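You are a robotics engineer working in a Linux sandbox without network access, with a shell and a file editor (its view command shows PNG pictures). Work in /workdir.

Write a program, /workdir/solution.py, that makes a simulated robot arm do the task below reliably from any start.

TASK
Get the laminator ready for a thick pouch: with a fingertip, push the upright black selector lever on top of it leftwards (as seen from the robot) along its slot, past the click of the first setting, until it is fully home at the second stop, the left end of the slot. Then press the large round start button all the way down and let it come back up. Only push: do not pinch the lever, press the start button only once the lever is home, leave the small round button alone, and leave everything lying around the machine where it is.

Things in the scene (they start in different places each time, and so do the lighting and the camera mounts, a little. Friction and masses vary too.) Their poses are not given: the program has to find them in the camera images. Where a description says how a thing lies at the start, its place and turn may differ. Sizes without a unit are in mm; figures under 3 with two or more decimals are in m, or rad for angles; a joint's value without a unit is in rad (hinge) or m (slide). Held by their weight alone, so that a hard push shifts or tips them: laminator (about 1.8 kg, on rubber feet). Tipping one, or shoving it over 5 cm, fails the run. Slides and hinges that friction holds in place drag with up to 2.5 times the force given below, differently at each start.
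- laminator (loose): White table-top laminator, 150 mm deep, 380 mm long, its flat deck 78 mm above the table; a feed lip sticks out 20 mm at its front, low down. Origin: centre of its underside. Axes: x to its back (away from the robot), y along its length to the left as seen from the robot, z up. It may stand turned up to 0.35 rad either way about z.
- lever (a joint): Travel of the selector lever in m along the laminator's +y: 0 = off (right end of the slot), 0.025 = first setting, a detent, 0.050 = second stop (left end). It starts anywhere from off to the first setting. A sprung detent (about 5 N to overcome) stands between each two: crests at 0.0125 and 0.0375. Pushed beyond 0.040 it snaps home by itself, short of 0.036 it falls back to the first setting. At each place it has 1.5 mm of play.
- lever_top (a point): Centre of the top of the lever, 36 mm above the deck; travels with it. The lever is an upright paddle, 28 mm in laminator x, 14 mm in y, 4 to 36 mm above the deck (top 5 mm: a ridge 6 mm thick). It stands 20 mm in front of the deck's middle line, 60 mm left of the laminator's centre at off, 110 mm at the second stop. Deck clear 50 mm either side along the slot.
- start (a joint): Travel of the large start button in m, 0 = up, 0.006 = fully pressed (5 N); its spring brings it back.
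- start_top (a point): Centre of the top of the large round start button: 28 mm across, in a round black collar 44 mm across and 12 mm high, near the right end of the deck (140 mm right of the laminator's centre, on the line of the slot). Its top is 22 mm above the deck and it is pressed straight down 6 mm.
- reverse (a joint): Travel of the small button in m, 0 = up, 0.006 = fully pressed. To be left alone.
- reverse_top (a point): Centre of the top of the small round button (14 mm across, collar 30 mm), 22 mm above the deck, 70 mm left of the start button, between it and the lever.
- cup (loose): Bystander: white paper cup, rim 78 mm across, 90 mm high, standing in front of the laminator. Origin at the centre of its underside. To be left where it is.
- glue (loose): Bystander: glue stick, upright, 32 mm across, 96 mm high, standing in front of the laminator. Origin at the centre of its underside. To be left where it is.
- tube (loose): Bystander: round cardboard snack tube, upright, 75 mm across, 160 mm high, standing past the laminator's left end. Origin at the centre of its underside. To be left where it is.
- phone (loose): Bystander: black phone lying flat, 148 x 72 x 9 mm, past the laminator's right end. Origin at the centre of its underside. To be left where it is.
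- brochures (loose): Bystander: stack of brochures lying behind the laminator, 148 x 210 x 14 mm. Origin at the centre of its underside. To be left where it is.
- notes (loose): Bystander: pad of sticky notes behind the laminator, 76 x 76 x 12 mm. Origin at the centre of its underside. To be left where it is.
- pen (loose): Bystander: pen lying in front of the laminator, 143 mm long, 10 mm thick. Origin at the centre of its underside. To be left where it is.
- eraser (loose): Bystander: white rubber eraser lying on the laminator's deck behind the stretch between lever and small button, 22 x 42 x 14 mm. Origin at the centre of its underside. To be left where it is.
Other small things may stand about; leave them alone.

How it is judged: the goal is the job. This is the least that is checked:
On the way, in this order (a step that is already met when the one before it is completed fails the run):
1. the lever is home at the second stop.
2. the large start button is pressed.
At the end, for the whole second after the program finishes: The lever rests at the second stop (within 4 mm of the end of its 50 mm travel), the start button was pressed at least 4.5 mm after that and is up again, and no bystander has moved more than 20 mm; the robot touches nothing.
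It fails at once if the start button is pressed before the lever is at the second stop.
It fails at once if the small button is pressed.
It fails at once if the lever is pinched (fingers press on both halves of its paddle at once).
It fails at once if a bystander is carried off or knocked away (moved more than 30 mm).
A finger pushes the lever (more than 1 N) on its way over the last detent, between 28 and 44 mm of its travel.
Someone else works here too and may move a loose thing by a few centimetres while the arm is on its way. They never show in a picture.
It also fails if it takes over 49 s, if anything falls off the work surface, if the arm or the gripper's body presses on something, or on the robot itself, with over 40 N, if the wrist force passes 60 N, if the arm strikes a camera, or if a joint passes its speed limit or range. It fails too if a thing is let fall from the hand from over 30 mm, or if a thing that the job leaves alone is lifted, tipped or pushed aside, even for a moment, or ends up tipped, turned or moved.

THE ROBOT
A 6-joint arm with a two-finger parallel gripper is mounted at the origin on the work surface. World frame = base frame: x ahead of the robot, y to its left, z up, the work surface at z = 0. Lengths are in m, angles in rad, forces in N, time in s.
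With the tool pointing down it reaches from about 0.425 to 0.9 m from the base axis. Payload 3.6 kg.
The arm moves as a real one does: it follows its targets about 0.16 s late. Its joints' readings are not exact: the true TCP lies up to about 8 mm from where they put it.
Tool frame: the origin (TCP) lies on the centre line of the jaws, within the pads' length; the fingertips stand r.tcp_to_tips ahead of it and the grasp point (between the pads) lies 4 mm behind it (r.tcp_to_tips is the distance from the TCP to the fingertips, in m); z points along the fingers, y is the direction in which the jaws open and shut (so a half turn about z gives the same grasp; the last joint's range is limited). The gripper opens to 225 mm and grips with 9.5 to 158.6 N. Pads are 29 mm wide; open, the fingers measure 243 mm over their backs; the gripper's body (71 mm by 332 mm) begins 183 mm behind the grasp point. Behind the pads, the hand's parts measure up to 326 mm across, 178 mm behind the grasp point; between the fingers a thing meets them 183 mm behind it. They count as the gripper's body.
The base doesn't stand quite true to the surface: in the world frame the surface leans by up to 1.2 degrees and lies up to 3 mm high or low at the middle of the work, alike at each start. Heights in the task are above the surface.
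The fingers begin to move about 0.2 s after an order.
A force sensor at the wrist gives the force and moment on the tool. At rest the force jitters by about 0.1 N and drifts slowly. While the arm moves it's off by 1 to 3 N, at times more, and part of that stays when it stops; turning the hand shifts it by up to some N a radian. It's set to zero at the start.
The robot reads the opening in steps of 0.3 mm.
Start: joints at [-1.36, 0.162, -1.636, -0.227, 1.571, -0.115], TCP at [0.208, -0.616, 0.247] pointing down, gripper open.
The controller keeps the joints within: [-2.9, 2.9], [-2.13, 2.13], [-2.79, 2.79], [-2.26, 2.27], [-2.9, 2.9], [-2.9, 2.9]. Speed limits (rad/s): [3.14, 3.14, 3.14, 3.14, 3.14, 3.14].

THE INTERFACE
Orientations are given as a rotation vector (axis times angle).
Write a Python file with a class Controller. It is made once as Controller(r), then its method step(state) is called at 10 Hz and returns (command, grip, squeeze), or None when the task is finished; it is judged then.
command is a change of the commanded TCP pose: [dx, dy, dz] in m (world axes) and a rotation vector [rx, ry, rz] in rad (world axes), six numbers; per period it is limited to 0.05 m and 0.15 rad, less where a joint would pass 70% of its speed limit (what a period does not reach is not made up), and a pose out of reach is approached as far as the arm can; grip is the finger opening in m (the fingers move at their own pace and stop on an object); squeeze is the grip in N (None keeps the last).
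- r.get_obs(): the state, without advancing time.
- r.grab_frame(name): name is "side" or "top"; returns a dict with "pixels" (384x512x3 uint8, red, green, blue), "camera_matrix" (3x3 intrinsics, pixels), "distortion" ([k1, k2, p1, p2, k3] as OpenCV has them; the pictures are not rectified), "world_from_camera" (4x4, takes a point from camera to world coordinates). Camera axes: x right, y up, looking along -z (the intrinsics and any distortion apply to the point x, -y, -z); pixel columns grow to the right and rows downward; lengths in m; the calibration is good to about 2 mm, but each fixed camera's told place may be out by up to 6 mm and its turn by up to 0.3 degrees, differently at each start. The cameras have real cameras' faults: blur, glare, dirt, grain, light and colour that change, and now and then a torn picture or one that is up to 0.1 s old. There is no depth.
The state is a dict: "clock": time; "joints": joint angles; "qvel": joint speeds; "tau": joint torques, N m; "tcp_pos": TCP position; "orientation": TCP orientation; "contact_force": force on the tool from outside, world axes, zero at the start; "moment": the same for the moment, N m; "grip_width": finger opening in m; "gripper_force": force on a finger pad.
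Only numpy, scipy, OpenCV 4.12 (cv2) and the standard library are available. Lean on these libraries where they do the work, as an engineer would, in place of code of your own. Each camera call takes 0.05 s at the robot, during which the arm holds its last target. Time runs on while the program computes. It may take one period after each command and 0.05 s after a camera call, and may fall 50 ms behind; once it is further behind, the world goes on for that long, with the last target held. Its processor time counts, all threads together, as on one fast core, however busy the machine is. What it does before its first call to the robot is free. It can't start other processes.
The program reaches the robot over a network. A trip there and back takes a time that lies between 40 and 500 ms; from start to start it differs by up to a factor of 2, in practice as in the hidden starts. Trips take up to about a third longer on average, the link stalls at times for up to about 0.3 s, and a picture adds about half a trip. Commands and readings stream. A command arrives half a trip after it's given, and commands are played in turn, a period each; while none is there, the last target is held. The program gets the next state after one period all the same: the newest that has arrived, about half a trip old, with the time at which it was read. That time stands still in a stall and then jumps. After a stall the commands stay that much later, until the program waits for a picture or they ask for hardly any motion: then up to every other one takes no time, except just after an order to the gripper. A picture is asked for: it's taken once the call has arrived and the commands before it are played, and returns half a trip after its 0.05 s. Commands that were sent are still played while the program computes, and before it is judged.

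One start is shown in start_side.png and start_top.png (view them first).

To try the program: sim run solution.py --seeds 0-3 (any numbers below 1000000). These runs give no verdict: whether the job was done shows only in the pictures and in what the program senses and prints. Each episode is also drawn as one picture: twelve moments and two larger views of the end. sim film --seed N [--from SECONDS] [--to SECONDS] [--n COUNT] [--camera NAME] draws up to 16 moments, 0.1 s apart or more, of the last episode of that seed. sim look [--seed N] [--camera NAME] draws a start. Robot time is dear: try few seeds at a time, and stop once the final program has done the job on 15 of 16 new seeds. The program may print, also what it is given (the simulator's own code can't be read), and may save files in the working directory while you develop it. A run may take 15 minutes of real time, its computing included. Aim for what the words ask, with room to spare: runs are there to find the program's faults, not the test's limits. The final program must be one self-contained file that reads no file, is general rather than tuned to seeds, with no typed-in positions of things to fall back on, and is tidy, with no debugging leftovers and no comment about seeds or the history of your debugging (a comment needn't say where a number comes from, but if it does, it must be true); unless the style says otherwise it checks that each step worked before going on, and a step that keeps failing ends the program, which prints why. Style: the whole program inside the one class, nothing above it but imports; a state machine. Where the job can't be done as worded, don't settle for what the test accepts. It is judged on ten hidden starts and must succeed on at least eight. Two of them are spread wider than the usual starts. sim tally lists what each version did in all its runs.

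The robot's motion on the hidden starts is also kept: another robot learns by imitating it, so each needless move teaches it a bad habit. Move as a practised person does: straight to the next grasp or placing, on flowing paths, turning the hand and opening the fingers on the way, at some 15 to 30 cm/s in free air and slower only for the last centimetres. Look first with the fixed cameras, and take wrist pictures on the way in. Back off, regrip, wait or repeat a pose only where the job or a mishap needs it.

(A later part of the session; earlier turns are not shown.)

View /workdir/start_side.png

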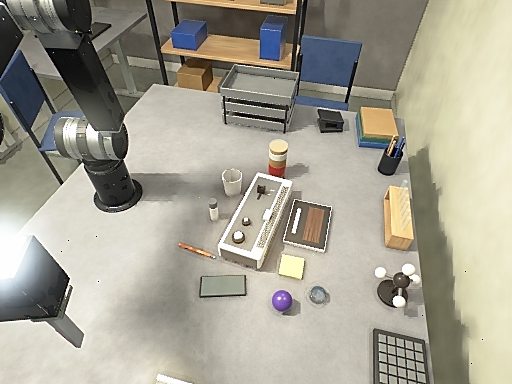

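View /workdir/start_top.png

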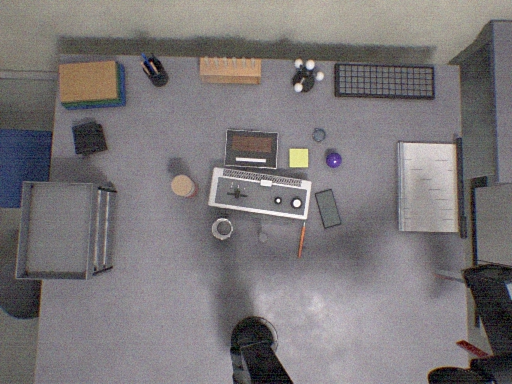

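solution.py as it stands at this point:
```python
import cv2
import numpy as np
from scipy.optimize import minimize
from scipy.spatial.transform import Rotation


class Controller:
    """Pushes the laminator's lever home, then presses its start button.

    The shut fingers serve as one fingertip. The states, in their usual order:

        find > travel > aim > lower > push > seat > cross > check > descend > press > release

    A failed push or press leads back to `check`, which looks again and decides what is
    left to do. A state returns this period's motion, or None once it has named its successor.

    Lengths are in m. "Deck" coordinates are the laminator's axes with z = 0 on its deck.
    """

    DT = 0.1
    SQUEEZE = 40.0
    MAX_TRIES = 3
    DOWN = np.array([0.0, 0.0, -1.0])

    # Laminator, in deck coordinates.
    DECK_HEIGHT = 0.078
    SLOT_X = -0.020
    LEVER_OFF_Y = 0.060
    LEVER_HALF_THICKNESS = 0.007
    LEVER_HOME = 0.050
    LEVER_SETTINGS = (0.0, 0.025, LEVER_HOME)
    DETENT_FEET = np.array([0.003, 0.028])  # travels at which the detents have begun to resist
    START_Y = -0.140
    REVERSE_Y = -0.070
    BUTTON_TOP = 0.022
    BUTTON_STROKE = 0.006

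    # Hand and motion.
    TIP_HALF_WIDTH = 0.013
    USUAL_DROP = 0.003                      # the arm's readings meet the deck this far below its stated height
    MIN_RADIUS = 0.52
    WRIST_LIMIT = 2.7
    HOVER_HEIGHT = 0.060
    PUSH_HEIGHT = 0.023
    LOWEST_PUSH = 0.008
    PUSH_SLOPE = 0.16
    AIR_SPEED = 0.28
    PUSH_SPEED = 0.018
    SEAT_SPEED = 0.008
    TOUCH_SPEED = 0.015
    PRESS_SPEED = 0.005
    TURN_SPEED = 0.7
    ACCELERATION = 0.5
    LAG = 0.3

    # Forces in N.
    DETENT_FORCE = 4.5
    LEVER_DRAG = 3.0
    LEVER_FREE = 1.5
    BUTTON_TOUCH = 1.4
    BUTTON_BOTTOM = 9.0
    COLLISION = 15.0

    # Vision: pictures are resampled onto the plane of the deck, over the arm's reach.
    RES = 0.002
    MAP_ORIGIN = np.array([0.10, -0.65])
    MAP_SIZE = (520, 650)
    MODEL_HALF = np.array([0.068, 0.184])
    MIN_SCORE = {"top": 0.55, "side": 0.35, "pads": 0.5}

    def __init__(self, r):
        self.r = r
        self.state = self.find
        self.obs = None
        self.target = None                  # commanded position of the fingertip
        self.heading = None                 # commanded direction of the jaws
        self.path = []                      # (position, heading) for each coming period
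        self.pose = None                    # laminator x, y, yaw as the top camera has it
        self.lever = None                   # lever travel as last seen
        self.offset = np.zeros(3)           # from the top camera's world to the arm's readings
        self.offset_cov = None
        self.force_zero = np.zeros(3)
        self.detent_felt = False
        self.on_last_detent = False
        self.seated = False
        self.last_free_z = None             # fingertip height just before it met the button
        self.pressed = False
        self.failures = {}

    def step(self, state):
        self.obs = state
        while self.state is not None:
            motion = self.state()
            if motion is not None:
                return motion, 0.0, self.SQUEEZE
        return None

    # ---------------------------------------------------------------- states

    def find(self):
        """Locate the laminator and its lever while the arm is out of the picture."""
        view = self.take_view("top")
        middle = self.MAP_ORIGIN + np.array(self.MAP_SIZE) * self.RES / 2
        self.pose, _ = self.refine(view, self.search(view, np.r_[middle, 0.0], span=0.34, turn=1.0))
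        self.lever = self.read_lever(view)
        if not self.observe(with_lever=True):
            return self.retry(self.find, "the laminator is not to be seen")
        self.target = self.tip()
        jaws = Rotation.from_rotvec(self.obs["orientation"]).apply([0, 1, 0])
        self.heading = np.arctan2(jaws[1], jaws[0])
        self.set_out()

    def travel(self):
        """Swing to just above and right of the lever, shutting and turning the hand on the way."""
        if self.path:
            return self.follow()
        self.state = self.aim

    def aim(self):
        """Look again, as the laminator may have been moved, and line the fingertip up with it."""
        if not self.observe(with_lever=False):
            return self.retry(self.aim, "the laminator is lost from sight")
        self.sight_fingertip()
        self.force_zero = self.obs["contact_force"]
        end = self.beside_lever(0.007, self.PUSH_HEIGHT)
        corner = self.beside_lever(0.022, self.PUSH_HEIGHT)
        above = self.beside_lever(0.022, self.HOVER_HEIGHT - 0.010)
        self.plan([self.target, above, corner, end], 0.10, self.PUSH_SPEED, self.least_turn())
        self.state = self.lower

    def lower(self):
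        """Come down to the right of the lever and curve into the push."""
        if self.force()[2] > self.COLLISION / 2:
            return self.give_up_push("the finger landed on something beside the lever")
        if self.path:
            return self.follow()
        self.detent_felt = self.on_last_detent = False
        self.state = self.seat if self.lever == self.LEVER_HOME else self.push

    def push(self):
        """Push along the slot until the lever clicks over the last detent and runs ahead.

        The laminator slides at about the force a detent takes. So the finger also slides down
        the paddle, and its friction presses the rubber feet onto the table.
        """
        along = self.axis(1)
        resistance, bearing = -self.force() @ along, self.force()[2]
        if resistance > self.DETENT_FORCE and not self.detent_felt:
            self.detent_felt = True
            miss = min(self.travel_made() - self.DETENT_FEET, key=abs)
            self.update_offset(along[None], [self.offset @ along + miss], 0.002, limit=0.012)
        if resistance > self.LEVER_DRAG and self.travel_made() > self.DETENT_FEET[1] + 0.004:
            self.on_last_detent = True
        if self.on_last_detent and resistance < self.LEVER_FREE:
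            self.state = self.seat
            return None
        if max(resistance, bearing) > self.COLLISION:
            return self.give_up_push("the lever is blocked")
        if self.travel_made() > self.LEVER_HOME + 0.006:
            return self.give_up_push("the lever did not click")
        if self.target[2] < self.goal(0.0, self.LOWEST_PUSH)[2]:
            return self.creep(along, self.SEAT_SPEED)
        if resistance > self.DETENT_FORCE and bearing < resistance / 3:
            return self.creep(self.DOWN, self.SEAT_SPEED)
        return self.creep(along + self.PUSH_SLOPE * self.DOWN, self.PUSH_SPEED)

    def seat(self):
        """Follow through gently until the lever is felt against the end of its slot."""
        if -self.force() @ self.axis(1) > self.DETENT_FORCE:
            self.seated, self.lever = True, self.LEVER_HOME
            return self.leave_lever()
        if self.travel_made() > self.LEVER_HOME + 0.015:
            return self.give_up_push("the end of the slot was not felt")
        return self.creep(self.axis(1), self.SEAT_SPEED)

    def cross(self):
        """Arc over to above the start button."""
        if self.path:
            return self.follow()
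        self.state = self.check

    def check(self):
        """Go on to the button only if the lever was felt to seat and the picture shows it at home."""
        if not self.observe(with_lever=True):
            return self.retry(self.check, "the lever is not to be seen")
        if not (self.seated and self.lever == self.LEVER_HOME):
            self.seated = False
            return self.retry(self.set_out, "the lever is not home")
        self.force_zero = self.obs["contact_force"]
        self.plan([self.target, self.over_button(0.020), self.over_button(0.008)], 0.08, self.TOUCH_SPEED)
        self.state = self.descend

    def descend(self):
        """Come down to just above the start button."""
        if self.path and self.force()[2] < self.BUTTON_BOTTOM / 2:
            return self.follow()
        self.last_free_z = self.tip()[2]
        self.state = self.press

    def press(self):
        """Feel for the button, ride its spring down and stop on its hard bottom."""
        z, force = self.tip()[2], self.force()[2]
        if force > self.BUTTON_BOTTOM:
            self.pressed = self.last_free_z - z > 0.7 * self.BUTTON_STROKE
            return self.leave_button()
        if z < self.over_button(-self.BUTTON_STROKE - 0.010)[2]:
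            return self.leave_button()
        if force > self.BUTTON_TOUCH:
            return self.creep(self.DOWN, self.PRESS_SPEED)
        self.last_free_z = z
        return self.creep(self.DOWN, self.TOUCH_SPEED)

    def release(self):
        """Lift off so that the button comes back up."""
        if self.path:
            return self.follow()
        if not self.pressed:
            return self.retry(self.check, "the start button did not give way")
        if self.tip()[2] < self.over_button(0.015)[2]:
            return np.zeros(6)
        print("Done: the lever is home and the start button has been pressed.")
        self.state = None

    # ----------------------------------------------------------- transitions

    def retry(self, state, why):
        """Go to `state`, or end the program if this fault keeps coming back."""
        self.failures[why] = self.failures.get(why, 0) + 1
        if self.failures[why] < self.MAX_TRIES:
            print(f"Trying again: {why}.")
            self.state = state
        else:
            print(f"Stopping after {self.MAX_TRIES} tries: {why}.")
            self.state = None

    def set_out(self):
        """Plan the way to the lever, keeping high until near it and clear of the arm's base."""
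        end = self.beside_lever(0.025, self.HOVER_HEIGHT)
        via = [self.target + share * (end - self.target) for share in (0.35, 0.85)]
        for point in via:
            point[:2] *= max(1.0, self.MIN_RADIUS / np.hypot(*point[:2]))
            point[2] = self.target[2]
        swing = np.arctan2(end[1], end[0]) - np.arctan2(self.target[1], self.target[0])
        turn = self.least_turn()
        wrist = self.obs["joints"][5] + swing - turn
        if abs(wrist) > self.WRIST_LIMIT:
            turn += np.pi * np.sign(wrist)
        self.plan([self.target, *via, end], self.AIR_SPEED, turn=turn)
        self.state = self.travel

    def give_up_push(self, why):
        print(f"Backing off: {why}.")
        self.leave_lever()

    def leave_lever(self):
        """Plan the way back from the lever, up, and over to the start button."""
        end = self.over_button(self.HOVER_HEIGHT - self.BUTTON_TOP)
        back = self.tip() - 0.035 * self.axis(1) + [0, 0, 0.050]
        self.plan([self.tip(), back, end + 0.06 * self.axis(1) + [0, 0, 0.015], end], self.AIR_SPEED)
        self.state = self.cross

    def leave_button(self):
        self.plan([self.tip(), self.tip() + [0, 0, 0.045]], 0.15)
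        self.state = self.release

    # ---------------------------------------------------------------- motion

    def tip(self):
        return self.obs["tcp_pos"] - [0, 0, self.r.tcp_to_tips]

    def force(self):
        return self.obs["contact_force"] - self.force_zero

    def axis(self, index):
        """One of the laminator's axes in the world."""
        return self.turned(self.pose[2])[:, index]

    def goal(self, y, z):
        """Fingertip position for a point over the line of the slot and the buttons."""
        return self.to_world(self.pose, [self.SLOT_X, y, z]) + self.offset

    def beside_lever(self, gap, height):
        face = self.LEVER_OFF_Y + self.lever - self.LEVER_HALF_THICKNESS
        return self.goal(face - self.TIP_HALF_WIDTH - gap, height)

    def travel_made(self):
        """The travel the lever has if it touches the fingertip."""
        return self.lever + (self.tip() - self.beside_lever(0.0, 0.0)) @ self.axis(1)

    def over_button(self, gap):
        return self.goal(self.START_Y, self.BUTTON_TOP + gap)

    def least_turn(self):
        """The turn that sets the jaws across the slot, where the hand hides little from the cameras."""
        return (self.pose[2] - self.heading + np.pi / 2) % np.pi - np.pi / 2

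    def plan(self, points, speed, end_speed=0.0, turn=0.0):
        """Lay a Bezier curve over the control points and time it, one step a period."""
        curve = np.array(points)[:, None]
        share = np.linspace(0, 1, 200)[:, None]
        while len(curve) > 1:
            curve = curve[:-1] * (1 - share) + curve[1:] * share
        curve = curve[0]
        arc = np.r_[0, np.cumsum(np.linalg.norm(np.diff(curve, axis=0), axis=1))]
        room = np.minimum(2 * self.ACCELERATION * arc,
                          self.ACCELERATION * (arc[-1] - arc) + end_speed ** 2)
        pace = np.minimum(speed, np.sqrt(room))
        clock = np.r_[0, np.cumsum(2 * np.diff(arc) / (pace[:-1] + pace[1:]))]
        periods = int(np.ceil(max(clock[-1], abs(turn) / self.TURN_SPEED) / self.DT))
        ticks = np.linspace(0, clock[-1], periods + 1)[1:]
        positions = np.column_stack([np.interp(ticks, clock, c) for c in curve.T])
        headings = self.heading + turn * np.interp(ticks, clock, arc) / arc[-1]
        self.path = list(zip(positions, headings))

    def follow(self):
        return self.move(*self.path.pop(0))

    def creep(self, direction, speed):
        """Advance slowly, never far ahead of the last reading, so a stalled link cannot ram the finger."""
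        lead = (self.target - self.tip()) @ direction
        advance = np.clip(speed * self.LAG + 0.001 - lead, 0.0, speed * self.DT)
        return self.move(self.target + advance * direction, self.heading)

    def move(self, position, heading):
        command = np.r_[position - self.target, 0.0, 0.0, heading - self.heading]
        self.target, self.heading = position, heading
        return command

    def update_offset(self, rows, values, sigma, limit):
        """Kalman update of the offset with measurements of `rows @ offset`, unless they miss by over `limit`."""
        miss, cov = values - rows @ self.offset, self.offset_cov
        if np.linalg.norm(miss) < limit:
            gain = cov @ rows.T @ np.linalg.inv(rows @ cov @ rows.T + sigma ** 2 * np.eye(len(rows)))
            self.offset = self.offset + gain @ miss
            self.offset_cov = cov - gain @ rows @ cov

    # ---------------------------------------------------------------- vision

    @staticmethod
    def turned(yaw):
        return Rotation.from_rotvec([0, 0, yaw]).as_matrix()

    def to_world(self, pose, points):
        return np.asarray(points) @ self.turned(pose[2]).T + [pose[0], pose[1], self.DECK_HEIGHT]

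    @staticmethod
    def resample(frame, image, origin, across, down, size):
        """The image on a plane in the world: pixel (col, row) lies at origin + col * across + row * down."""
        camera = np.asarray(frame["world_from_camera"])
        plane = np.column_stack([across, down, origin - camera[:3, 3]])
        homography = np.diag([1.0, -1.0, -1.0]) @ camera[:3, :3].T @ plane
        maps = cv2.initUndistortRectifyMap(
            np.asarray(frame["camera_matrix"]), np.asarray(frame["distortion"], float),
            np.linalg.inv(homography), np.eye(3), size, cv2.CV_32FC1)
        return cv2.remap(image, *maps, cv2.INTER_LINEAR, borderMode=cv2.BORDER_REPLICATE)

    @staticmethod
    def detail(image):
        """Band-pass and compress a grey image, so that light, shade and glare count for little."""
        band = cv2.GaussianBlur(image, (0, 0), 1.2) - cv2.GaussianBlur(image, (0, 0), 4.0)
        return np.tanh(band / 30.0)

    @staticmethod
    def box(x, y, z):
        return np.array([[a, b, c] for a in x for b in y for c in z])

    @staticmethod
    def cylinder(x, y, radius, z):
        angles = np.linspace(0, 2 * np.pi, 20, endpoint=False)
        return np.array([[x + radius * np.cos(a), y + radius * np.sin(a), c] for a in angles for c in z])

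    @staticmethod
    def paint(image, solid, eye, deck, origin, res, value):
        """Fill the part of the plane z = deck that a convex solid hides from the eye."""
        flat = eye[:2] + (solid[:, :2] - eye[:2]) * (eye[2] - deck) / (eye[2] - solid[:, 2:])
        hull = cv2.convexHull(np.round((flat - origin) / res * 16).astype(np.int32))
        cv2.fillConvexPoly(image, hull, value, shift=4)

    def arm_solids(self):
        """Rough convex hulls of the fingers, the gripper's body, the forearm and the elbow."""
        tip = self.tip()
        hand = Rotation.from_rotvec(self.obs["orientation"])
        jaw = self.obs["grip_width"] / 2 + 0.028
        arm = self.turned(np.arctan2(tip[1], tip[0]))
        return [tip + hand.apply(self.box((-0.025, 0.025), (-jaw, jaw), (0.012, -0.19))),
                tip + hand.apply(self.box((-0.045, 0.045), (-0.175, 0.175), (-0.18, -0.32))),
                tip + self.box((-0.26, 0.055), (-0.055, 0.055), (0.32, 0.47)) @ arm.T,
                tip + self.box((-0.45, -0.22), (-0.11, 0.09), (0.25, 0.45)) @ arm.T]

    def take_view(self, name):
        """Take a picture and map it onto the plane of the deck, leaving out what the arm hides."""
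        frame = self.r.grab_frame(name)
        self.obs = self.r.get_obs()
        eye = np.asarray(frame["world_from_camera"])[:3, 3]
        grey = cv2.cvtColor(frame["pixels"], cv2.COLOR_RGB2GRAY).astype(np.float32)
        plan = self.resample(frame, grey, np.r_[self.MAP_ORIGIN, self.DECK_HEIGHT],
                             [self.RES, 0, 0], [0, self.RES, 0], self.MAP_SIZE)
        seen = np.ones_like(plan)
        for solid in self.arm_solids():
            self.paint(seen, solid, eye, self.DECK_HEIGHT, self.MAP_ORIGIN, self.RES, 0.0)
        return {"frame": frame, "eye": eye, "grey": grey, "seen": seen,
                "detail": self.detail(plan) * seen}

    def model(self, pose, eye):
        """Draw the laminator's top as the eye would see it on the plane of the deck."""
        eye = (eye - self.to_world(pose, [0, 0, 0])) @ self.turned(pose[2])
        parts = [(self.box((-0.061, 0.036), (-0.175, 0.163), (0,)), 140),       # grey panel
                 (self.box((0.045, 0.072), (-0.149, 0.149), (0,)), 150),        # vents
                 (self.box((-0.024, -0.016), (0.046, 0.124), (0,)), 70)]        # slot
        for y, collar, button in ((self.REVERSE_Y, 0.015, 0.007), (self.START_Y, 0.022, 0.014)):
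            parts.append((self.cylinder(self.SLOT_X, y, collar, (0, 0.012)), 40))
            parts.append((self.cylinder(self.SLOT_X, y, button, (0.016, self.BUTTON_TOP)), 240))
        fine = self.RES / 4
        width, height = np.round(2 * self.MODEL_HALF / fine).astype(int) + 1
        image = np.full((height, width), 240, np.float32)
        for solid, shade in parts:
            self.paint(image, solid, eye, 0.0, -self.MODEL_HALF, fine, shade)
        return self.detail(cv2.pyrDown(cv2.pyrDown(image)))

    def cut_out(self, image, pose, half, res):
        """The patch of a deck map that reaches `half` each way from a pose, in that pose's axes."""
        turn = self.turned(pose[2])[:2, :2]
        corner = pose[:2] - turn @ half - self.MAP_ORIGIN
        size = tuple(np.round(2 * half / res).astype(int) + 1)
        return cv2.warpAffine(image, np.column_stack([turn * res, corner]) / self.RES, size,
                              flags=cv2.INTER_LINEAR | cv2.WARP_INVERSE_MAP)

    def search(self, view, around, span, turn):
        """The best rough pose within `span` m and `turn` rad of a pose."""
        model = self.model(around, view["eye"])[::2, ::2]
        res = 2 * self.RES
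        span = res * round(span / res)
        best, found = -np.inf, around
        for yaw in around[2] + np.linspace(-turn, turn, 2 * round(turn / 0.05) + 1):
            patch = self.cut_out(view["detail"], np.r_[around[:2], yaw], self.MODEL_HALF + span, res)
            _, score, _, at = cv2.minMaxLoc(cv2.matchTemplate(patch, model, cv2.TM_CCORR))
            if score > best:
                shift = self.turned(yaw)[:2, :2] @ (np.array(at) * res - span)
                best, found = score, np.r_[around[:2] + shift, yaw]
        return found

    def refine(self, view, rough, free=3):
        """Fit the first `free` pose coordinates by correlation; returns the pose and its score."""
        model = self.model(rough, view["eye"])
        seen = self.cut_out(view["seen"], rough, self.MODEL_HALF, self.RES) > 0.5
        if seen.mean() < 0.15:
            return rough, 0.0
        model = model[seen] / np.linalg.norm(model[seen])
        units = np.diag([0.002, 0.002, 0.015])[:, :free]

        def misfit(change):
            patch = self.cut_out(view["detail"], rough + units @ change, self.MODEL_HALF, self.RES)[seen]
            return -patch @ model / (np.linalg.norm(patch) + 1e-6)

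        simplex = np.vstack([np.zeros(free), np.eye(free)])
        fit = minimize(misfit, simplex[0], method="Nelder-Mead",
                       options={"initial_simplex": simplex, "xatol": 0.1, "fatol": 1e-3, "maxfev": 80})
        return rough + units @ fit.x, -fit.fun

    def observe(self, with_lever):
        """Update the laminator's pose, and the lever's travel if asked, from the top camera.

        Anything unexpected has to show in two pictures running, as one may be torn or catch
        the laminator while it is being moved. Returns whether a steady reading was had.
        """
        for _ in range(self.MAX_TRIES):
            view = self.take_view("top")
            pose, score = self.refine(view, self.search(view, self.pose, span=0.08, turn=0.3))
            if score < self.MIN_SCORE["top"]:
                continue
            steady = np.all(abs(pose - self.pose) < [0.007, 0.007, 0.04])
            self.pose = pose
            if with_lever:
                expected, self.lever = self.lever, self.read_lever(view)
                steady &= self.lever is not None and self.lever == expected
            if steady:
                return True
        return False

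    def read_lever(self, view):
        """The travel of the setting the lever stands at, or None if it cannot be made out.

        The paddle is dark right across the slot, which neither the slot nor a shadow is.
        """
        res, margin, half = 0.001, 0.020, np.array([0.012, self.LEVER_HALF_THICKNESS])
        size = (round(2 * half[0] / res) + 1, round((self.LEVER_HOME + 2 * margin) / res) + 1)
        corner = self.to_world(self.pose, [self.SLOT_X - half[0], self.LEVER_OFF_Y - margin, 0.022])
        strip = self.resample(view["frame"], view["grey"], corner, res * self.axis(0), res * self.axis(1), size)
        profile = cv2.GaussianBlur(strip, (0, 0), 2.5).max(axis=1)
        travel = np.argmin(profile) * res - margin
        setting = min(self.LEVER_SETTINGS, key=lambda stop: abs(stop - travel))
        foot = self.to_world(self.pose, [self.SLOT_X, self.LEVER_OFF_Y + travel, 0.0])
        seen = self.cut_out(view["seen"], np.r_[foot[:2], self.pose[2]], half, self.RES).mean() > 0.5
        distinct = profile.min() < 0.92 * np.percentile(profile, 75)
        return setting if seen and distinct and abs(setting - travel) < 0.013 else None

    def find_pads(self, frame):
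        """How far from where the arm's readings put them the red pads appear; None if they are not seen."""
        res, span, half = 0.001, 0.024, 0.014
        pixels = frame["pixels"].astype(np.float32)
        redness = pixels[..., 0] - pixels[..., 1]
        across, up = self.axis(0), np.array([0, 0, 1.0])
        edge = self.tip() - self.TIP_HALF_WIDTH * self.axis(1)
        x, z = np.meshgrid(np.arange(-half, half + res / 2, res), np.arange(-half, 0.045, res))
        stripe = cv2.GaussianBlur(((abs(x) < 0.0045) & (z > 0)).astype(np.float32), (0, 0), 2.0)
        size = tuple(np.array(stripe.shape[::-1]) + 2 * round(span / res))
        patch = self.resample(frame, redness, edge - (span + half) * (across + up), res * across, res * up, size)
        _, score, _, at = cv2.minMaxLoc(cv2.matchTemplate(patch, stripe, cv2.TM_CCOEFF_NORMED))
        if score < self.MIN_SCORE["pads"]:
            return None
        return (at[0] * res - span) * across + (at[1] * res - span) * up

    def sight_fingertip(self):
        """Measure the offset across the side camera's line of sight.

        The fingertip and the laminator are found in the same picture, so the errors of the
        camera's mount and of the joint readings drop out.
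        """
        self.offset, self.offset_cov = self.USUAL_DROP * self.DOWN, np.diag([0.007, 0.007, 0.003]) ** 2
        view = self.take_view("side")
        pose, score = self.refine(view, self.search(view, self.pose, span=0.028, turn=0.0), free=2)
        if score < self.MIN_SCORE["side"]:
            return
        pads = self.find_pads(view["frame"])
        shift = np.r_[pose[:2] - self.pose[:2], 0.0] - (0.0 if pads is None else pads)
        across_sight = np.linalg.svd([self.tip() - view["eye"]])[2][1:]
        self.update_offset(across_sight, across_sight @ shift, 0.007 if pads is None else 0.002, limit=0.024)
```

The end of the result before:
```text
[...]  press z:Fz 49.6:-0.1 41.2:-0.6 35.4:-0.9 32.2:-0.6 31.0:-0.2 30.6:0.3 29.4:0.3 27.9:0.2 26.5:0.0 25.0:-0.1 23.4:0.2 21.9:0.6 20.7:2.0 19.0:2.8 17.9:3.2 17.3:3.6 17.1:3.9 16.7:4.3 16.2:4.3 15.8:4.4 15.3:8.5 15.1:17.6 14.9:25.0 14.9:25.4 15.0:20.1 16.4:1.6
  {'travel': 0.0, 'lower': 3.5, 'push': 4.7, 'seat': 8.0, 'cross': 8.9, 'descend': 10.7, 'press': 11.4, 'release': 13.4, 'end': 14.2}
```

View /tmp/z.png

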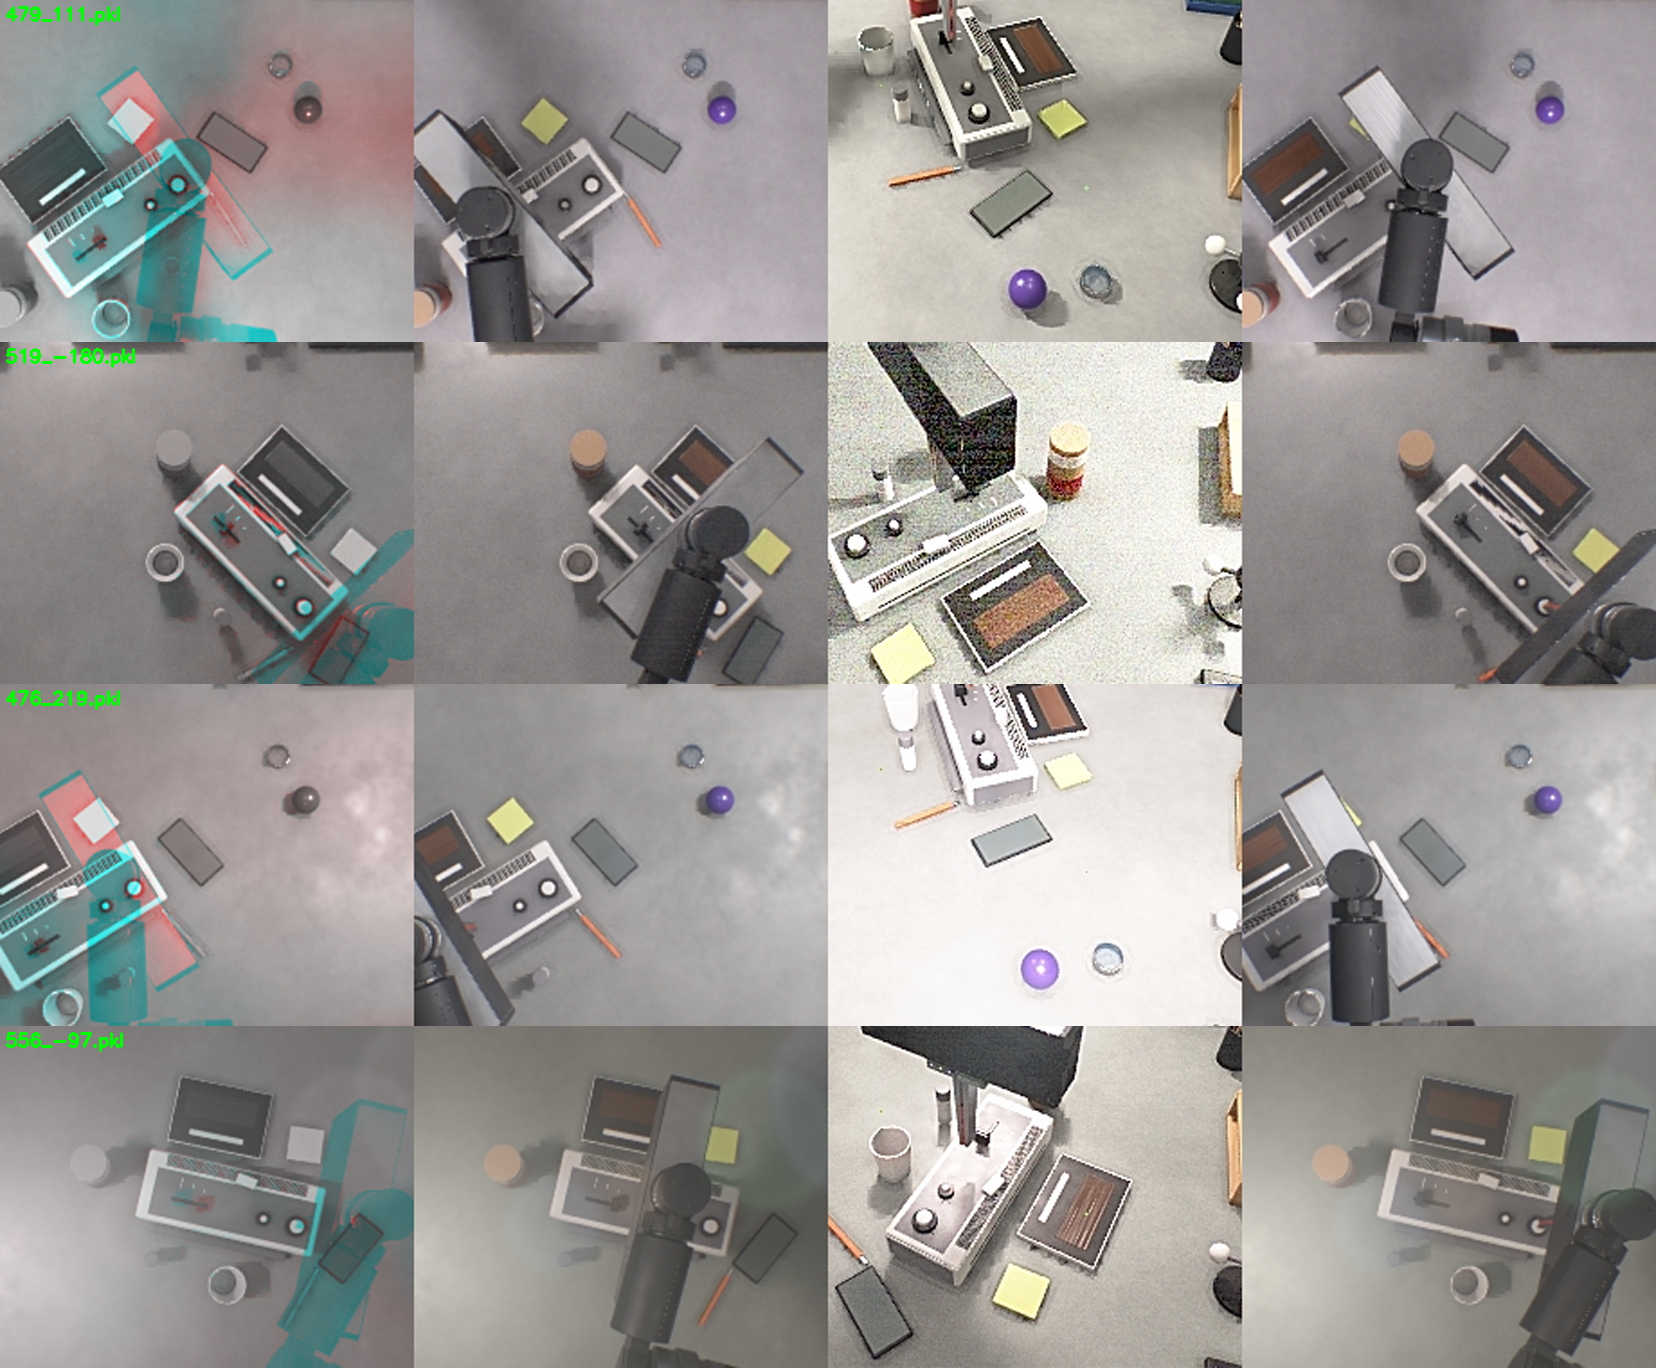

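```bash
cd /workdir; python - <<'E'
s=open('solution.py').read()
def rep(a,b):
    global s
    assert s.count(a)==1,a
    s=s.replace(a,b)
rep('PRESS_SPEED = 0.005','PRESS_SPEED = 0.003')
rep('BUTTON_BOTTOM = 9.0','BUTTON_BOTTOM = 8.0')
rep('self.DETENT_FEET[1] + 0.004','self.DETENT_FEET[1]')
rep('''        pads = self.find_pads(view["frame"])
''','''        sight = self.tip() - view["eye"]
        pads_face_camera = sight @ self.axis(1) > 0.6 * np.hypot(*sight[:2])
        pads = self.find_pads(view["frame"]) if pads_face_camera else None
''')
rep('np.linalg.svd([self.tip() - view["eye"]])','np.linalg.svd([sight])')
rep('''    A failed push or press leads back to `check`, which looks again and decides what is
    left to do. A state returns this period's motion, or None once it has named its successor.
''','''    A failed push or press leads to `check`, which looks again and decides what is left
    to do. A state returns this period's motion, or None once it has named its successor.
''')
rep('''    # Hand and motion.
''','''    # Hand and motion; heights are the fingertip's above the deck.
''')
rep('    LAG = 0.3\n','    LAG = 0.3                               # allowance in s from a command to its reading\n')
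rep('''        self.offset_cov = None
''','''        self.offset_cov = None              # its covariance
''')
open('solution.py','w').write(s)
E
cat solution.py; python -m pyflakes solution.py 2>/dev/null; awk 'length>115' solution.py
```

```text
import cv2
import numpy as np
from scipy.optimize import minimize
from scipy.spatial.transform import Rotation


class Controller:
    """Pushes the laminator's lever home, then presses its start button.

    The shut fingers serve as one fingertip. The states, in their usual order:

        find > travel > aim > lower > push > seat > cross > check > descend > press > release

    A failed push or press leads to `check`, which looks again and decides what is left
    to do. A state returns this period's motion, or None once it has named its successor.

    Lengths are in m. "Deck" coordinates are the laminator's axes with z = 0 on its deck.
    """

    DT = 0.1
    SQUEEZE = 40.0
    MAX_TRIES = 3
    DOWN = np.array([0.0, 0.0, -1.0])

    # Laminator, in deck coordinates.
    DECK_HEIGHT = 0.078
    SLOT_X = -0.020
    LEVER_OFF_Y = 0.060
    LEVER_HALF_THICKNESS = 0.007
    LEVER_HOME = 0.050
    LEVER_SETTINGS = (0.0, 0.025, LEVER_HOME)
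    DETENT_FEET = np.array([0.003, 0.028])  # travels at which the detents have begun to resist
    START_Y = -0.140
    REVERSE_Y = -0.070
    BUTTON_TOP = 0.022
    BUTTON_STROKE = 0.006

    # Hand and motion; heights are the fingertip's above the deck.
    TIP_HALF_WIDTH = 0.013
    USUAL_DROP = 0.003                      # the arm's readings meet the deck this far below its stated height
    MIN_RADIUS = 0.52
    WRIST_LIMIT = 2.7
    HOVER_HEIGHT = 0.060
    PUSH_HEIGHT = 0.023
    LOWEST_PUSH = 0.008
    PUSH_SLOPE = 0.16
    AIR_SPEED = 0.28
    PUSH_SPEED = 0.018
    SEAT_SPEED = 0.008
    TOUCH_SPEED = 0.015
    PRESS_SPEED = 0.003
    TURN_SPEED = 0.7
    ACCELERATION = 0.5
    LAG = 0.3                               # allowance in s from a command to its reading

    # Forces in N.
    DETENT_FORCE = 4.5
    LEVER_DRAG = 3.0
    LEVER_FREE = 1.5
    BUTTON_TOUCH = 1.4
    BUTTON_BOTTOM = 8.0
    COLLISION = 15.0

    # Vision: pictures are resampled onto the plane of the deck, over the arm's reach.
    RES = 0.002
    MAP_ORIGIN = np.array([0.10, -0.65])
    MAP_SIZE = (520, 650)
    MODEL_HALF = np.array([0.068, 0.184])
    MIN_SCORE = {"top": 0.55, "side": 0.35, "pads": 0.5}

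    def __init__(self, r):
        self.r = r
        self.state = self.find
        self.obs = None
        self.target = None                  # commanded position of the fingertip
        self.heading = None                 # commanded direction of the jaws
        self.path = []                      # (position, heading) for each coming period
        self.pose = None                    # laminator x, y, yaw as the top camera has it
        self.lever = None                   # lever travel as last seen
        self.offset = np.zeros(3)           # from the top camera's world to the arm's readings
        self.offset_cov = None              # its covariance
        self.force_zero = np.zeros(3)
        self.detent_felt = False
        self.on_last_detent = False
        self.seated = False
        self.last_free_z = None             # fingertip height just before it met the button
        self.pressed = False
        self.failures = {}

    def step(self, state):
        self.obs = state
        while self.state is not None:
            motion = self.state()
            if motion is not None:
                return motion, 0.0, self.SQUEEZE
        return None

    # ---------------------------------------------------------------- states

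    def find(self):
        """Locate the laminator and its lever while the arm is out of the picture."""
        view = self.take_view("top")
        middle = self.MAP_ORIGIN + np.array(self.MAP_SIZE) * self.RES / 2
        self.pose, _ = self.refine(view, self.search(view, np.r_[middle, 0.0], span=0.34, turn=1.0))
        self.lever = self.read_lever(view)
        if not self.observe(with_lever=True):
            return self.retry(self.find, "the laminator is not to be seen")
        self.target = self.tip()
        jaws = Rotation.from_rotvec(self.obs["orientation"]).apply([0, 1, 0])
        self.heading = np.arctan2(jaws[1], jaws[0])
        self.set_out()

    def travel(self):
        """Swing to just above and right of the lever, shutting and turning the hand on the way."""
        if self.path:
            return self.follow()
        self.state = self.aim

    def aim(self):
        """Look again, as the laminator may have been moved, and line the fingertip up with it."""
        if not self.observe(with_lever=False):
            return self.retry(self.aim, "the laminator is lost from sight")
        self.sight_fingertip()
        self.force_zero = self.obs["contact_force"]
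        end = self.beside_lever(0.007, self.PUSH_HEIGHT)
        corner = self.beside_lever(0.022, self.PUSH_HEIGHT)
        above = self.beside_lever(0.022, self.HOVER_HEIGHT - 0.010)
        self.plan([self.target, above, corner, end], 0.10, self.PUSH_SPEED, self.least_turn())
        self.state = self.lower

    def lower(self):
        """Come down to the right of the lever and curve into the push."""
        if self.force()[2] > self.COLLISION / 2:
            return self.give_up_push("the finger landed on something beside the lever")
        if self.path:
            return self.follow()
        self.detent_felt = self.on_last_detent = False
        self.state = self.seat if self.lever == self.LEVER_HOME else self.push

    def push(self):
        """Push along the slot until the lever clicks over the last detent and runs ahead.

        The laminator slides at about the force a detent takes. So the finger also slides down
        the paddle, and its friction presses the rubber feet onto the table.
        """
        along = self.axis(1)
        resistance, bearing = -self.force() @ along, self.force()[2]
        if resistance > self.DETENT_FORCE and not self.detent_felt:
            self.detent_felt = True
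            miss = min(self.travel_made() - self.DETENT_FEET, key=abs)
            self.update_offset(along[None], [self.offset @ along + miss], 0.002, limit=0.012)
        if resistance > self.LEVER_DRAG and self.travel_made() > self.DETENT_FEET[1]:
            self.on_last_detent = True
        if self.on_last_detent and resistance < self.LEVER_FREE:
            self.state = self.seat
            return None
        if max(resistance, bearing) > self.COLLISION:
            return self.give_up_push("the lever is blocked")
        if self.travel_made() > self.LEVER_HOME + 0.006:
            return self.give_up_push("the lever did not click")
        if self.target[2] < self.goal(0.0, self.LOWEST_PUSH)[2]:
            return self.creep(along, self.SEAT_SPEED)
        if resistance > self.DETENT_FORCE and bearing < resistance / 3:
            return self.creep(self.DOWN, self.SEAT_SPEED)
        return self.creep(along + self.PUSH_SLOPE * self.DOWN, self.PUSH_SPEED)

    def seat(self):
        """Follow through gently until the lever is felt against the end of its slot."""
        if -self.force() @ self.axis(1) > self.DETENT_FORCE:
            self.seated, self.lever = True, self.LEVER_HOME
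            return self.leave_lever()
        if self.travel_made() > self.LEVER_HOME + 0.015:
            return self.give_up_push("the end of the slot was not felt")
        return self.creep(self.axis(1), self.SEAT_SPEED)

    def cross(self):
        """Arc over to above the start button."""
        if self.path:
            return self.follow()
        self.state = self.check

    def check(self):
        """Go on to the button only if the lever was felt to seat and the picture shows it at home."""
        if not self.observe(with_lever=True):
            return self.retry(self.check, "the lever is not to be seen")
        if not (self.seated and self.lever == self.LEVER_HOME):
            self.seated = False
            return self.retry(self.set_out, "the lever is not home")
        self.force_zero = self.obs["contact_force"]
        self.plan([self.target, self.over_button(0.020), self.over_button(0.008)], 0.08, self.TOUCH_SPEED)
        self.state = self.descend

    def descend(self):
        """Come down to just above the start button."""
        if self.path and self.force()[2] < self.BUTTON_BOTTOM / 2:
            return self.follow()
        self.last_free_z = self.tip()[2]
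        self.state = self.press

    def press(self):
        """Feel for the button, ride its spring down and stop on its hard bottom."""
        z, force = self.tip()[2], self.force()[2]
        if force > self.BUTTON_BOTTOM:
            self.pressed = self.last_free_z - z > 0.7 * self.BUTTON_STROKE
            return self.leave_button()
        if z < self.over_button(-self.BUTTON_STROKE - 0.010)[2]:
            return self.leave_button()
        if force > self.BUTTON_TOUCH:
            return self.creep(self.DOWN, self.PRESS_SPEED)
        self.last_free_z = z
        return self.creep(self.DOWN, self.TOUCH_SPEED)

    def release(self):
        """Lift off so that the button comes back up."""
        if self.path:
            return self.follow()
        if not self.pressed:
            return self.retry(self.check, "the start button did not give way")
        if self.tip()[2] < self.over_button(0.015)[2]:
            return np.zeros(6)
        print("Done: the lever is home and the start button has been pressed.")
        self.state = None

    # ----------------------------------------------------------- transitions

    def retry(self, state, why):
        """Go to `state`, or end the program if this fault keeps coming back."""
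        self.failures[why] = self.failures.get(why, 0) + 1
        if self.failures[why] < self.MAX_TRIES:
            print(f"Trying again: {why}.")
            self.state = state
        else:
            print(f"Stopping after {self.MAX_TRIES} tries: {why}.")
            self.state = None

    def set_out(self):
        """Plan the way to the lever, keeping high until near it and clear of the arm's base."""
        end = self.beside_lever(0.025, self.HOVER_HEIGHT)
        via = [self.target + share * (end - self.target) for share in (0.35, 0.85)]
        for point in via:
            point[:2] *= max(1.0, self.MIN_RADIUS / np.hypot(*point[:2]))
            point[2] = self.target[2]
        swing = np.arctan2(end[1], end[0]) - np.arctan2(self.target[1], self.target[0])
        turn = self.least_turn()
        wrist = self.obs["joints"][5] + swing - turn
        if abs(wrist) > self.WRIST_LIMIT:
            turn += np.pi * np.sign(wrist)
        self.plan([self.target, *via, end], self.AIR_SPEED, turn=turn)
        self.state = self.travel

    def give_up_push(self, why):
        print(f"Backing off: {why}.")
        self.leave_lever()

    def leave_lever(self):
        """Plan the way back from the lever, up, and over to the start button."""
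        end = self.over_button(self.HOVER_HEIGHT - self.BUTTON_TOP)
        back = self.tip() - 0.035 * self.axis(1) + [0, 0, 0.050]
        self.plan([self.tip(), back, end + 0.06 * self.axis(1) + [0, 0, 0.015], end], self.AIR_SPEED)
        self.state = self.cross

    def leave_button(self):
        self.plan([self.tip(), self.tip() + [0, 0, 0.045]], 0.15)
        self.state = self.release

    # ---------------------------------------------------------------- motion

    def tip(self):
        return self.obs["tcp_pos"] - [0, 0, self.r.tcp_to_tips]

    def force(self):
        return self.obs["contact_force"] - self.force_zero

    def axis(self, index):
        """One of the laminator's axes in the world."""
        return self.turned(self.pose[2])[:, index]

    def goal(self, y, z):
        """Fingertip position for a point over the line of the slot and the buttons."""
        return self.to_world(self.pose, [self.SLOT_X, y, z]) + self.offset

    def beside_lever(self, gap, height):
        face = self.LEVER_OFF_Y + self.lever - self.LEVER_HALF_THICKNESS
        return self.goal(face - self.TIP_HALF_WIDTH - gap, height)

    def travel_made(self):
        """The travel the lever has if it touches the fingertip."""
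        return self.lever + (self.tip() - self.beside_lever(0.0, 0.0)) @ self.axis(1)

    def over_button(self, gap):
        return self.goal(self.START_Y, self.BUTTON_TOP + gap)

    def least_turn(self):
        """The turn that sets the jaws across the slot, where the hand hides little from the cameras."""
        return (self.pose[2] - self.heading + np.pi / 2) % np.pi - np.pi / 2

    def plan(self, points, speed, end_speed=0.0, turn=0.0):
        """Lay a Bezier curve over the control points and time it, one step a period."""
        curve = np.array(points)[:, None]
        share = np.linspace(0, 1, 200)[:, None]
        while len(curve) > 1:
            curve = curve[:-1] * (1 - share) + curve[1:] * share
        curve = curve[0]
        arc = np.r_[0, np.cumsum(np.linalg.norm(np.diff(curve, axis=0), axis=1))]
        room = np.minimum(2 * self.ACCELERATION * arc,
                          self.ACCELERATION * (arc[-1] - arc) + end_speed ** 2)
        pace = np.minimum(speed, np.sqrt(room))
        clock = np.r_[0, np.cumsum(2 * np.diff(arc) / (pace[:-1] + pace[1:]))]
        periods = int(np.ceil(max(clock[-1], abs(turn) / self.TURN_SPEED) / self.DT))
        ticks = np.linspace(0, clock[-1], periods + 1)[1:]
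        positions = np.column_stack([np.interp(ticks, clock, c) for c in curve.T])
        headings = self.heading + turn * np.interp(ticks, clock, arc) / arc[-1]
        self.path = list(zip(positions, headings))

    def follow(self):
        return self.move(*self.path.pop(0))

    def creep(self, direction, speed):
        """Advance slowly, never far ahead of the last reading, so a stalled link cannot ram the finger."""
        lead = (self.target - self.tip()) @ direction
        advance = np.clip(speed * self.LAG + 0.001 - lead, 0.0, speed * self.DT)
        return self.move(self.target + advance * direction, self.heading)

    def move(self, position, heading):
        command = np.r_[position - self.target, 0.0, 0.0, heading - self.heading]
        self.target, self.heading = position, heading
        return command

    def update_offset(self, rows, values, sigma, limit):
        """Kalman update of the offset with measurements of `rows @ offset`, unless they miss by over `limit`."""
        miss, cov = values - rows @ self.offset, self.offset_cov
        if np.linalg.norm(miss) < limit:
            gain = cov @ rows.T @ np.linalg.inv(rows @ cov @ rows.T + sigma ** 2 * np.eye(len(rows)))
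            self.offset = self.offset + gain @ miss
            self.offset_cov = cov - gain @ rows @ cov

    # ---------------------------------------------------------------- vision

    @staticmethod
    def turned(yaw):
        return Rotation.from_rotvec([0, 0, yaw]).as_matrix()

    def to_world(self, pose, points):
        return np.asarray(points) @ self.turned(pose[2]).T + [pose[0], pose[1], self.DECK_HEIGHT]

    @staticmethod
    def resample(frame, image, origin, across, down, size):
        """The image on a plane in the world: pixel (col, row) lies at origin + col * across + row * down."""
        camera = np.asarray(frame["world_from_camera"])
        plane = np.column_stack([across, down, origin - camera[:3, 3]])
        homography = np.diag([1.0, -1.0, -1.0]) @ camera[:3, :3].T @ plane
        maps = cv2.initUndistortRectifyMap(
            np.asarray(frame["camera_matrix"]), np.asarray(frame["distortion"], float),
            np.linalg.inv(homography), np.eye(3), size, cv2.CV_32FC1)
        return cv2.remap(image, *maps, cv2.INTER_LINEAR, borderMode=cv2.BORDER_REPLICATE)

    @staticmethod
    def detail(image):
        """Band-pass and compress a grey image, so that light, shade and glare count for little."""
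        band = cv2.GaussianBlur(image, (0, 0), 1.2) - cv2.GaussianBlur(image, (0, 0), 4.0)
        return np.tanh(band / 30.0)

    @staticmethod
    def box(x, y, z):
        return np.array([[a, b, c] for a in x for b in y for c in z])

    @staticmethod
    def cylinder(x, y, radius, z):
        angles = np.linspace(0, 2 * np.pi, 20, endpoint=False)
        return np.array([[x + radius * np.cos(a), y + radius * np.sin(a), c] for a in angles for c in z])

    @staticmethod
    def paint(image, solid, eye, deck, origin, res, value):
        """Fill the part of the plane z = deck that a convex solid hides from the eye."""
        flat = eye[:2] + (solid[:, :2] - eye[:2]) * (eye[2] - deck) / (eye[2] - solid[:, 2:])
        hull = cv2.convexHull(np.round((flat - origin) / res * 16).astype(np.int32))
        cv2.fillConvexPoly(image, hull, value, shift=4)

    def arm_solids(self):
        """Rough convex hulls of the fingers, the gripper's body, the forearm and the elbow."""
        tip = self.tip()
        hand = Rotation.from_rotvec(self.obs["orientation"])
        jaw = self.obs["grip_width"] / 2 + 0.028
        arm = self.turned(np.arctan2(tip[1], tip[0]))
        return [tip + hand.apply(self.box((-0.025, 0.025), (-jaw, jaw), (0.012, -0.19))),
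                tip + hand.apply(self.box((-0.045, 0.045), (-0.175, 0.175), (-0.18, -0.32))),
                tip + self.box((-0.26, 0.055), (-0.055, 0.055), (0.32, 0.47)) @ arm.T,
                tip + self.box((-0.45, -0.22), (-0.11, 0.09), (0.25, 0.45)) @ arm.T]

    def take_view(self, name):
        """Take a picture and map it onto the plane of the deck, leaving out what the arm hides."""
        frame = self.r.grab_frame(name)
        self.obs = self.r.get_obs()
        eye = np.asarray(frame["world_from_camera"])[:3, 3]
        grey = cv2.cvtColor(frame["pixels"], cv2.COLOR_RGB2GRAY).astype(np.float32)
        plan = self.resample(frame, grey, np.r_[self.MAP_ORIGIN, self.DECK_HEIGHT],
                             [self.RES, 0, 0], [0, self.RES, 0], self.MAP_SIZE)
        seen = np.ones_like(plan)
        for solid in self.arm_solids():
            self.paint(seen, solid, eye, self.DECK_HEIGHT, self.MAP_ORIGIN, self.RES, 0.0)
        return {"frame": frame, "eye": eye, "grey": grey, "seen": seen,
                "detail": self.detail(plan) * seen}

    def model(self, pose, eye):
        """Draw the laminator's top as the eye would see it on the plane of the deck."""
        eye = (eye - self.to_world(pose, [0, 0, 0])) @ self.turned(pose[2])
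        parts = [(self.box((-0.061, 0.036), (-0.175, 0.163), (0,)), 140),       # grey panel
                 (self.box((0.045, 0.072), (-0.149, 0.149), (0,)), 150),        # vents
                 (self.box((-0.024, -0.016), (0.046, 0.124), (0,)), 70)]        # slot
        for y, collar, button in ((self.REVERSE_Y, 0.015, 0.007), (self.START_Y, 0.022, 0.014)):
            parts.append((self.cylinder(self.SLOT_X, y, collar, (0, 0.012)), 40))
            parts.append((self.cylinder(self.SLOT_X, y, button, (0.016, self.BUTTON_TOP)), 240))
        fine = self.RES / 4
        width, height = np.round(2 * self.MODEL_HALF / fine).astype(int) + 1
        image = np.full((height, width), 240, np.float32)
        for solid, shade in parts:
            self.paint(image, solid, eye, 0.0, -self.MODEL_HALF, fine, shade)
        return self.detail(cv2.pyrDown(cv2.pyrDown(image)))

    def cut_out(self, image, pose, half, res):
        """The patch of a deck map that reaches `half` each way from a pose, in that pose's axes."""
        turn = self.turned(pose[2])[:2, :2]
        corner = pose[:2] - turn @ half - self.MAP_ORIGIN
        size = tuple(np.round(2 * half / res).astype(int) + 1)
        return cv2.warpAffine(image, np.column_stack([turn * res, corner]) / self.RES, size,
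                              flags=cv2.INTER_LINEAR | cv2.WARP_INVERSE_MAP)

    def search(self, view, around, span, turn):
        """The best rough pose within `span` m and `turn` rad of a pose."""
        model = self.model(around, view["eye"])[::2, ::2]
        res = 2 * self.RES
        span = res * round(span / res)
        best, found = -np.inf, around
        for yaw in around[2] + np.linspace(-turn, turn, 2 * round(turn / 0.05) + 1):
            patch = self.cut_out(view["detail"], np.r_[around[:2], yaw], self.MODEL_HALF + span, res)
            _, score, _, at = cv2.minMaxLoc(cv2.matchTemplate(patch, model, cv2.TM_CCORR))
            if score > best:
                shift = self.turned(yaw)[:2, :2] @ (np.array(at) * res - span)
                best, found = score, np.r_[around[:2] + shift, yaw]
        return found

    def refine(self, view, rough, free=3):
        """Fit the first `free` pose coordinates by correlation; returns the pose and its score."""
        model = self.model(rough, view["eye"])
        seen = self.cut_out(view["seen"], rough, self.MODEL_HALF, self.RES) > 0.5
        if seen.mean() < 0.15:
            return rough, 0.0
        model = model[seen] / np.linalg.norm(model[seen])
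        units = np.diag([0.002, 0.002, 0.015])[:, :free]

        def misfit(change):
            patch = self.cut_out(view["detail"], rough + units @ change, self.MODEL_HALF, self.RES)[seen]
            return -patch @ model / (np.linalg.norm(patch) + 1e-6)

        simplex = np.vstack([np.zeros(free), np.eye(free)])
        fit = minimize(misfit, simplex[0], method="Nelder-Mead",
                       options={"initial_simplex": simplex, "xatol": 0.1, "fatol": 1e-3, "maxfev": 80})
        return rough + units @ fit.x, -fit.fun

    def observe(self, with_lever):
        """Update the laminator's pose, and the lever's travel if asked, from the top camera.

        Anything unexpected has to show in two pictures running, as one may be torn or catch
        the laminator while it is being moved. Returns whether a steady reading was had.
        """
        for _ in range(self.MAX_TRIES):
            view = self.take_view("top")
            pose, score = self.refine(view, self.search(view, self.pose, span=0.08, turn=0.3))
            if score < self.MIN_SCORE["top"]:
                continue
            steady = np.all(abs(pose - self.pose) < [0.007, 0.007, 0.04])
            self.pose = pose
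            if with_lever:
                expected, self.lever = self.lever, self.read_lever(view)
                steady &= self.lever is not None and self.lever == expected
            if steady:
                return True
        return False

    def read_lever(self, view):
        """The travel of the setting the lever stands at, or None if it cannot be made out.

        The paddle is dark right across the slot, which neither the slot nor a shadow is.
        """
        res, margin, half = 0.001, 0.020, np.array([0.012, self.LEVER_HALF_THICKNESS])
        size = (round(2 * half[0] / res) + 1, round((self.LEVER_HOME + 2 * margin) / res) + 1)
        corner = self.to_world(self.pose, [self.SLOT_X - half[0], self.LEVER_OFF_Y - margin, 0.022])
        strip = self.resample(view["frame"], view["grey"], corner, res * self.axis(0), res * self.axis(1), size)
        profile = cv2.GaussianBlur(strip, (0, 0), 2.5).max(axis=1)
        travel = np.argmin(profile) * res - margin
        setting = min(self.LEVER_SETTINGS, key=lambda stop: abs(stop - travel))
        foot = self.to_world(self.pose, [self.SLOT_X, self.LEVER_OFF_Y + travel, 0.0])
        seen = self.cut_out(view["seen"], np.r_[foot[:2], self.pose[2]], half, self.RES).mean() > 0.5
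        distinct = profile.min() < 0.92 * np.percentile(profile, 75)
        return setting if seen and distinct and abs(setting - travel) < 0.013 else None

    def find_pads(self, frame):
        """How far from where the arm's readings put them the red pads appear; None if they are not seen."""
        res, span, half = 0.001, 0.024, 0.014
        pixels = frame["pixels"].astype(np.float32)
        redness = pixels[..., 0] - pixels[..., 1]
        across, up = self.axis(0), np.array([0, 0, 1.0])
        edge = self.tip() - self.TIP_HALF_WIDTH * self.axis(1)
        x, z = np.meshgrid(np.arange(-half, half + res / 2, res), np.arange(-half, 0.045, res))
        stripe = cv2.GaussianBlur(((abs(x) < 0.0045) & (z > 0)).astype(np.float32), (0, 0), 2.0)
        size = tuple(np.array(stripe.shape[::-1]) + 2 * round(span / res))
        patch = self.resample(frame, redness, edge - (span + half) * (across + up), res * across, res * up, size)
        _, score, _, at = cv2.minMaxLoc(cv2.matchTemplate(patch, stripe, cv2.TM_CCOEFF_NORMED))
        if score < self.MIN_SCORE["pads"]:
            return None
        return (at[0] * res - span) * across + (at[1] * res - span) * up

    def sight_fingertip(self):
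        """Measure the offset across the side camera's line of sight.

        The fingertip and the laminator are found in the same picture, so the errors of the
        camera's mount and of the joint readings drop out.
        """
        self.offset, self.offset_cov = self.USUAL_DROP * self.DOWN, np.diag([0.007, 0.007, 0.003]) ** 2
        view = self.take_view("side")
        pose, score = self.refine(view, self.search(view, self.pose, span=0.028, turn=0.0), free=2)
        if score < self.MIN_SCORE["side"]:
            return
        sight = self.tip() - view["eye"]
        pads_face_camera = sight @ self.axis(1) > 0.6 * np.hypot(*sight[:2])
        pads = self.find_pads(view["frame"]) if pads_face_camera else None
        shift = np.r_[pose[:2] - self.pose[:2], 0.0] - (0.0 if pads is None else pads)
        across_sight = np.linalg.svd([sight])[2][1:]
        self.update_offset(across_sight, across_sight @ shift, 0.007 if pads is None else 0.002, limit=0.024)
```

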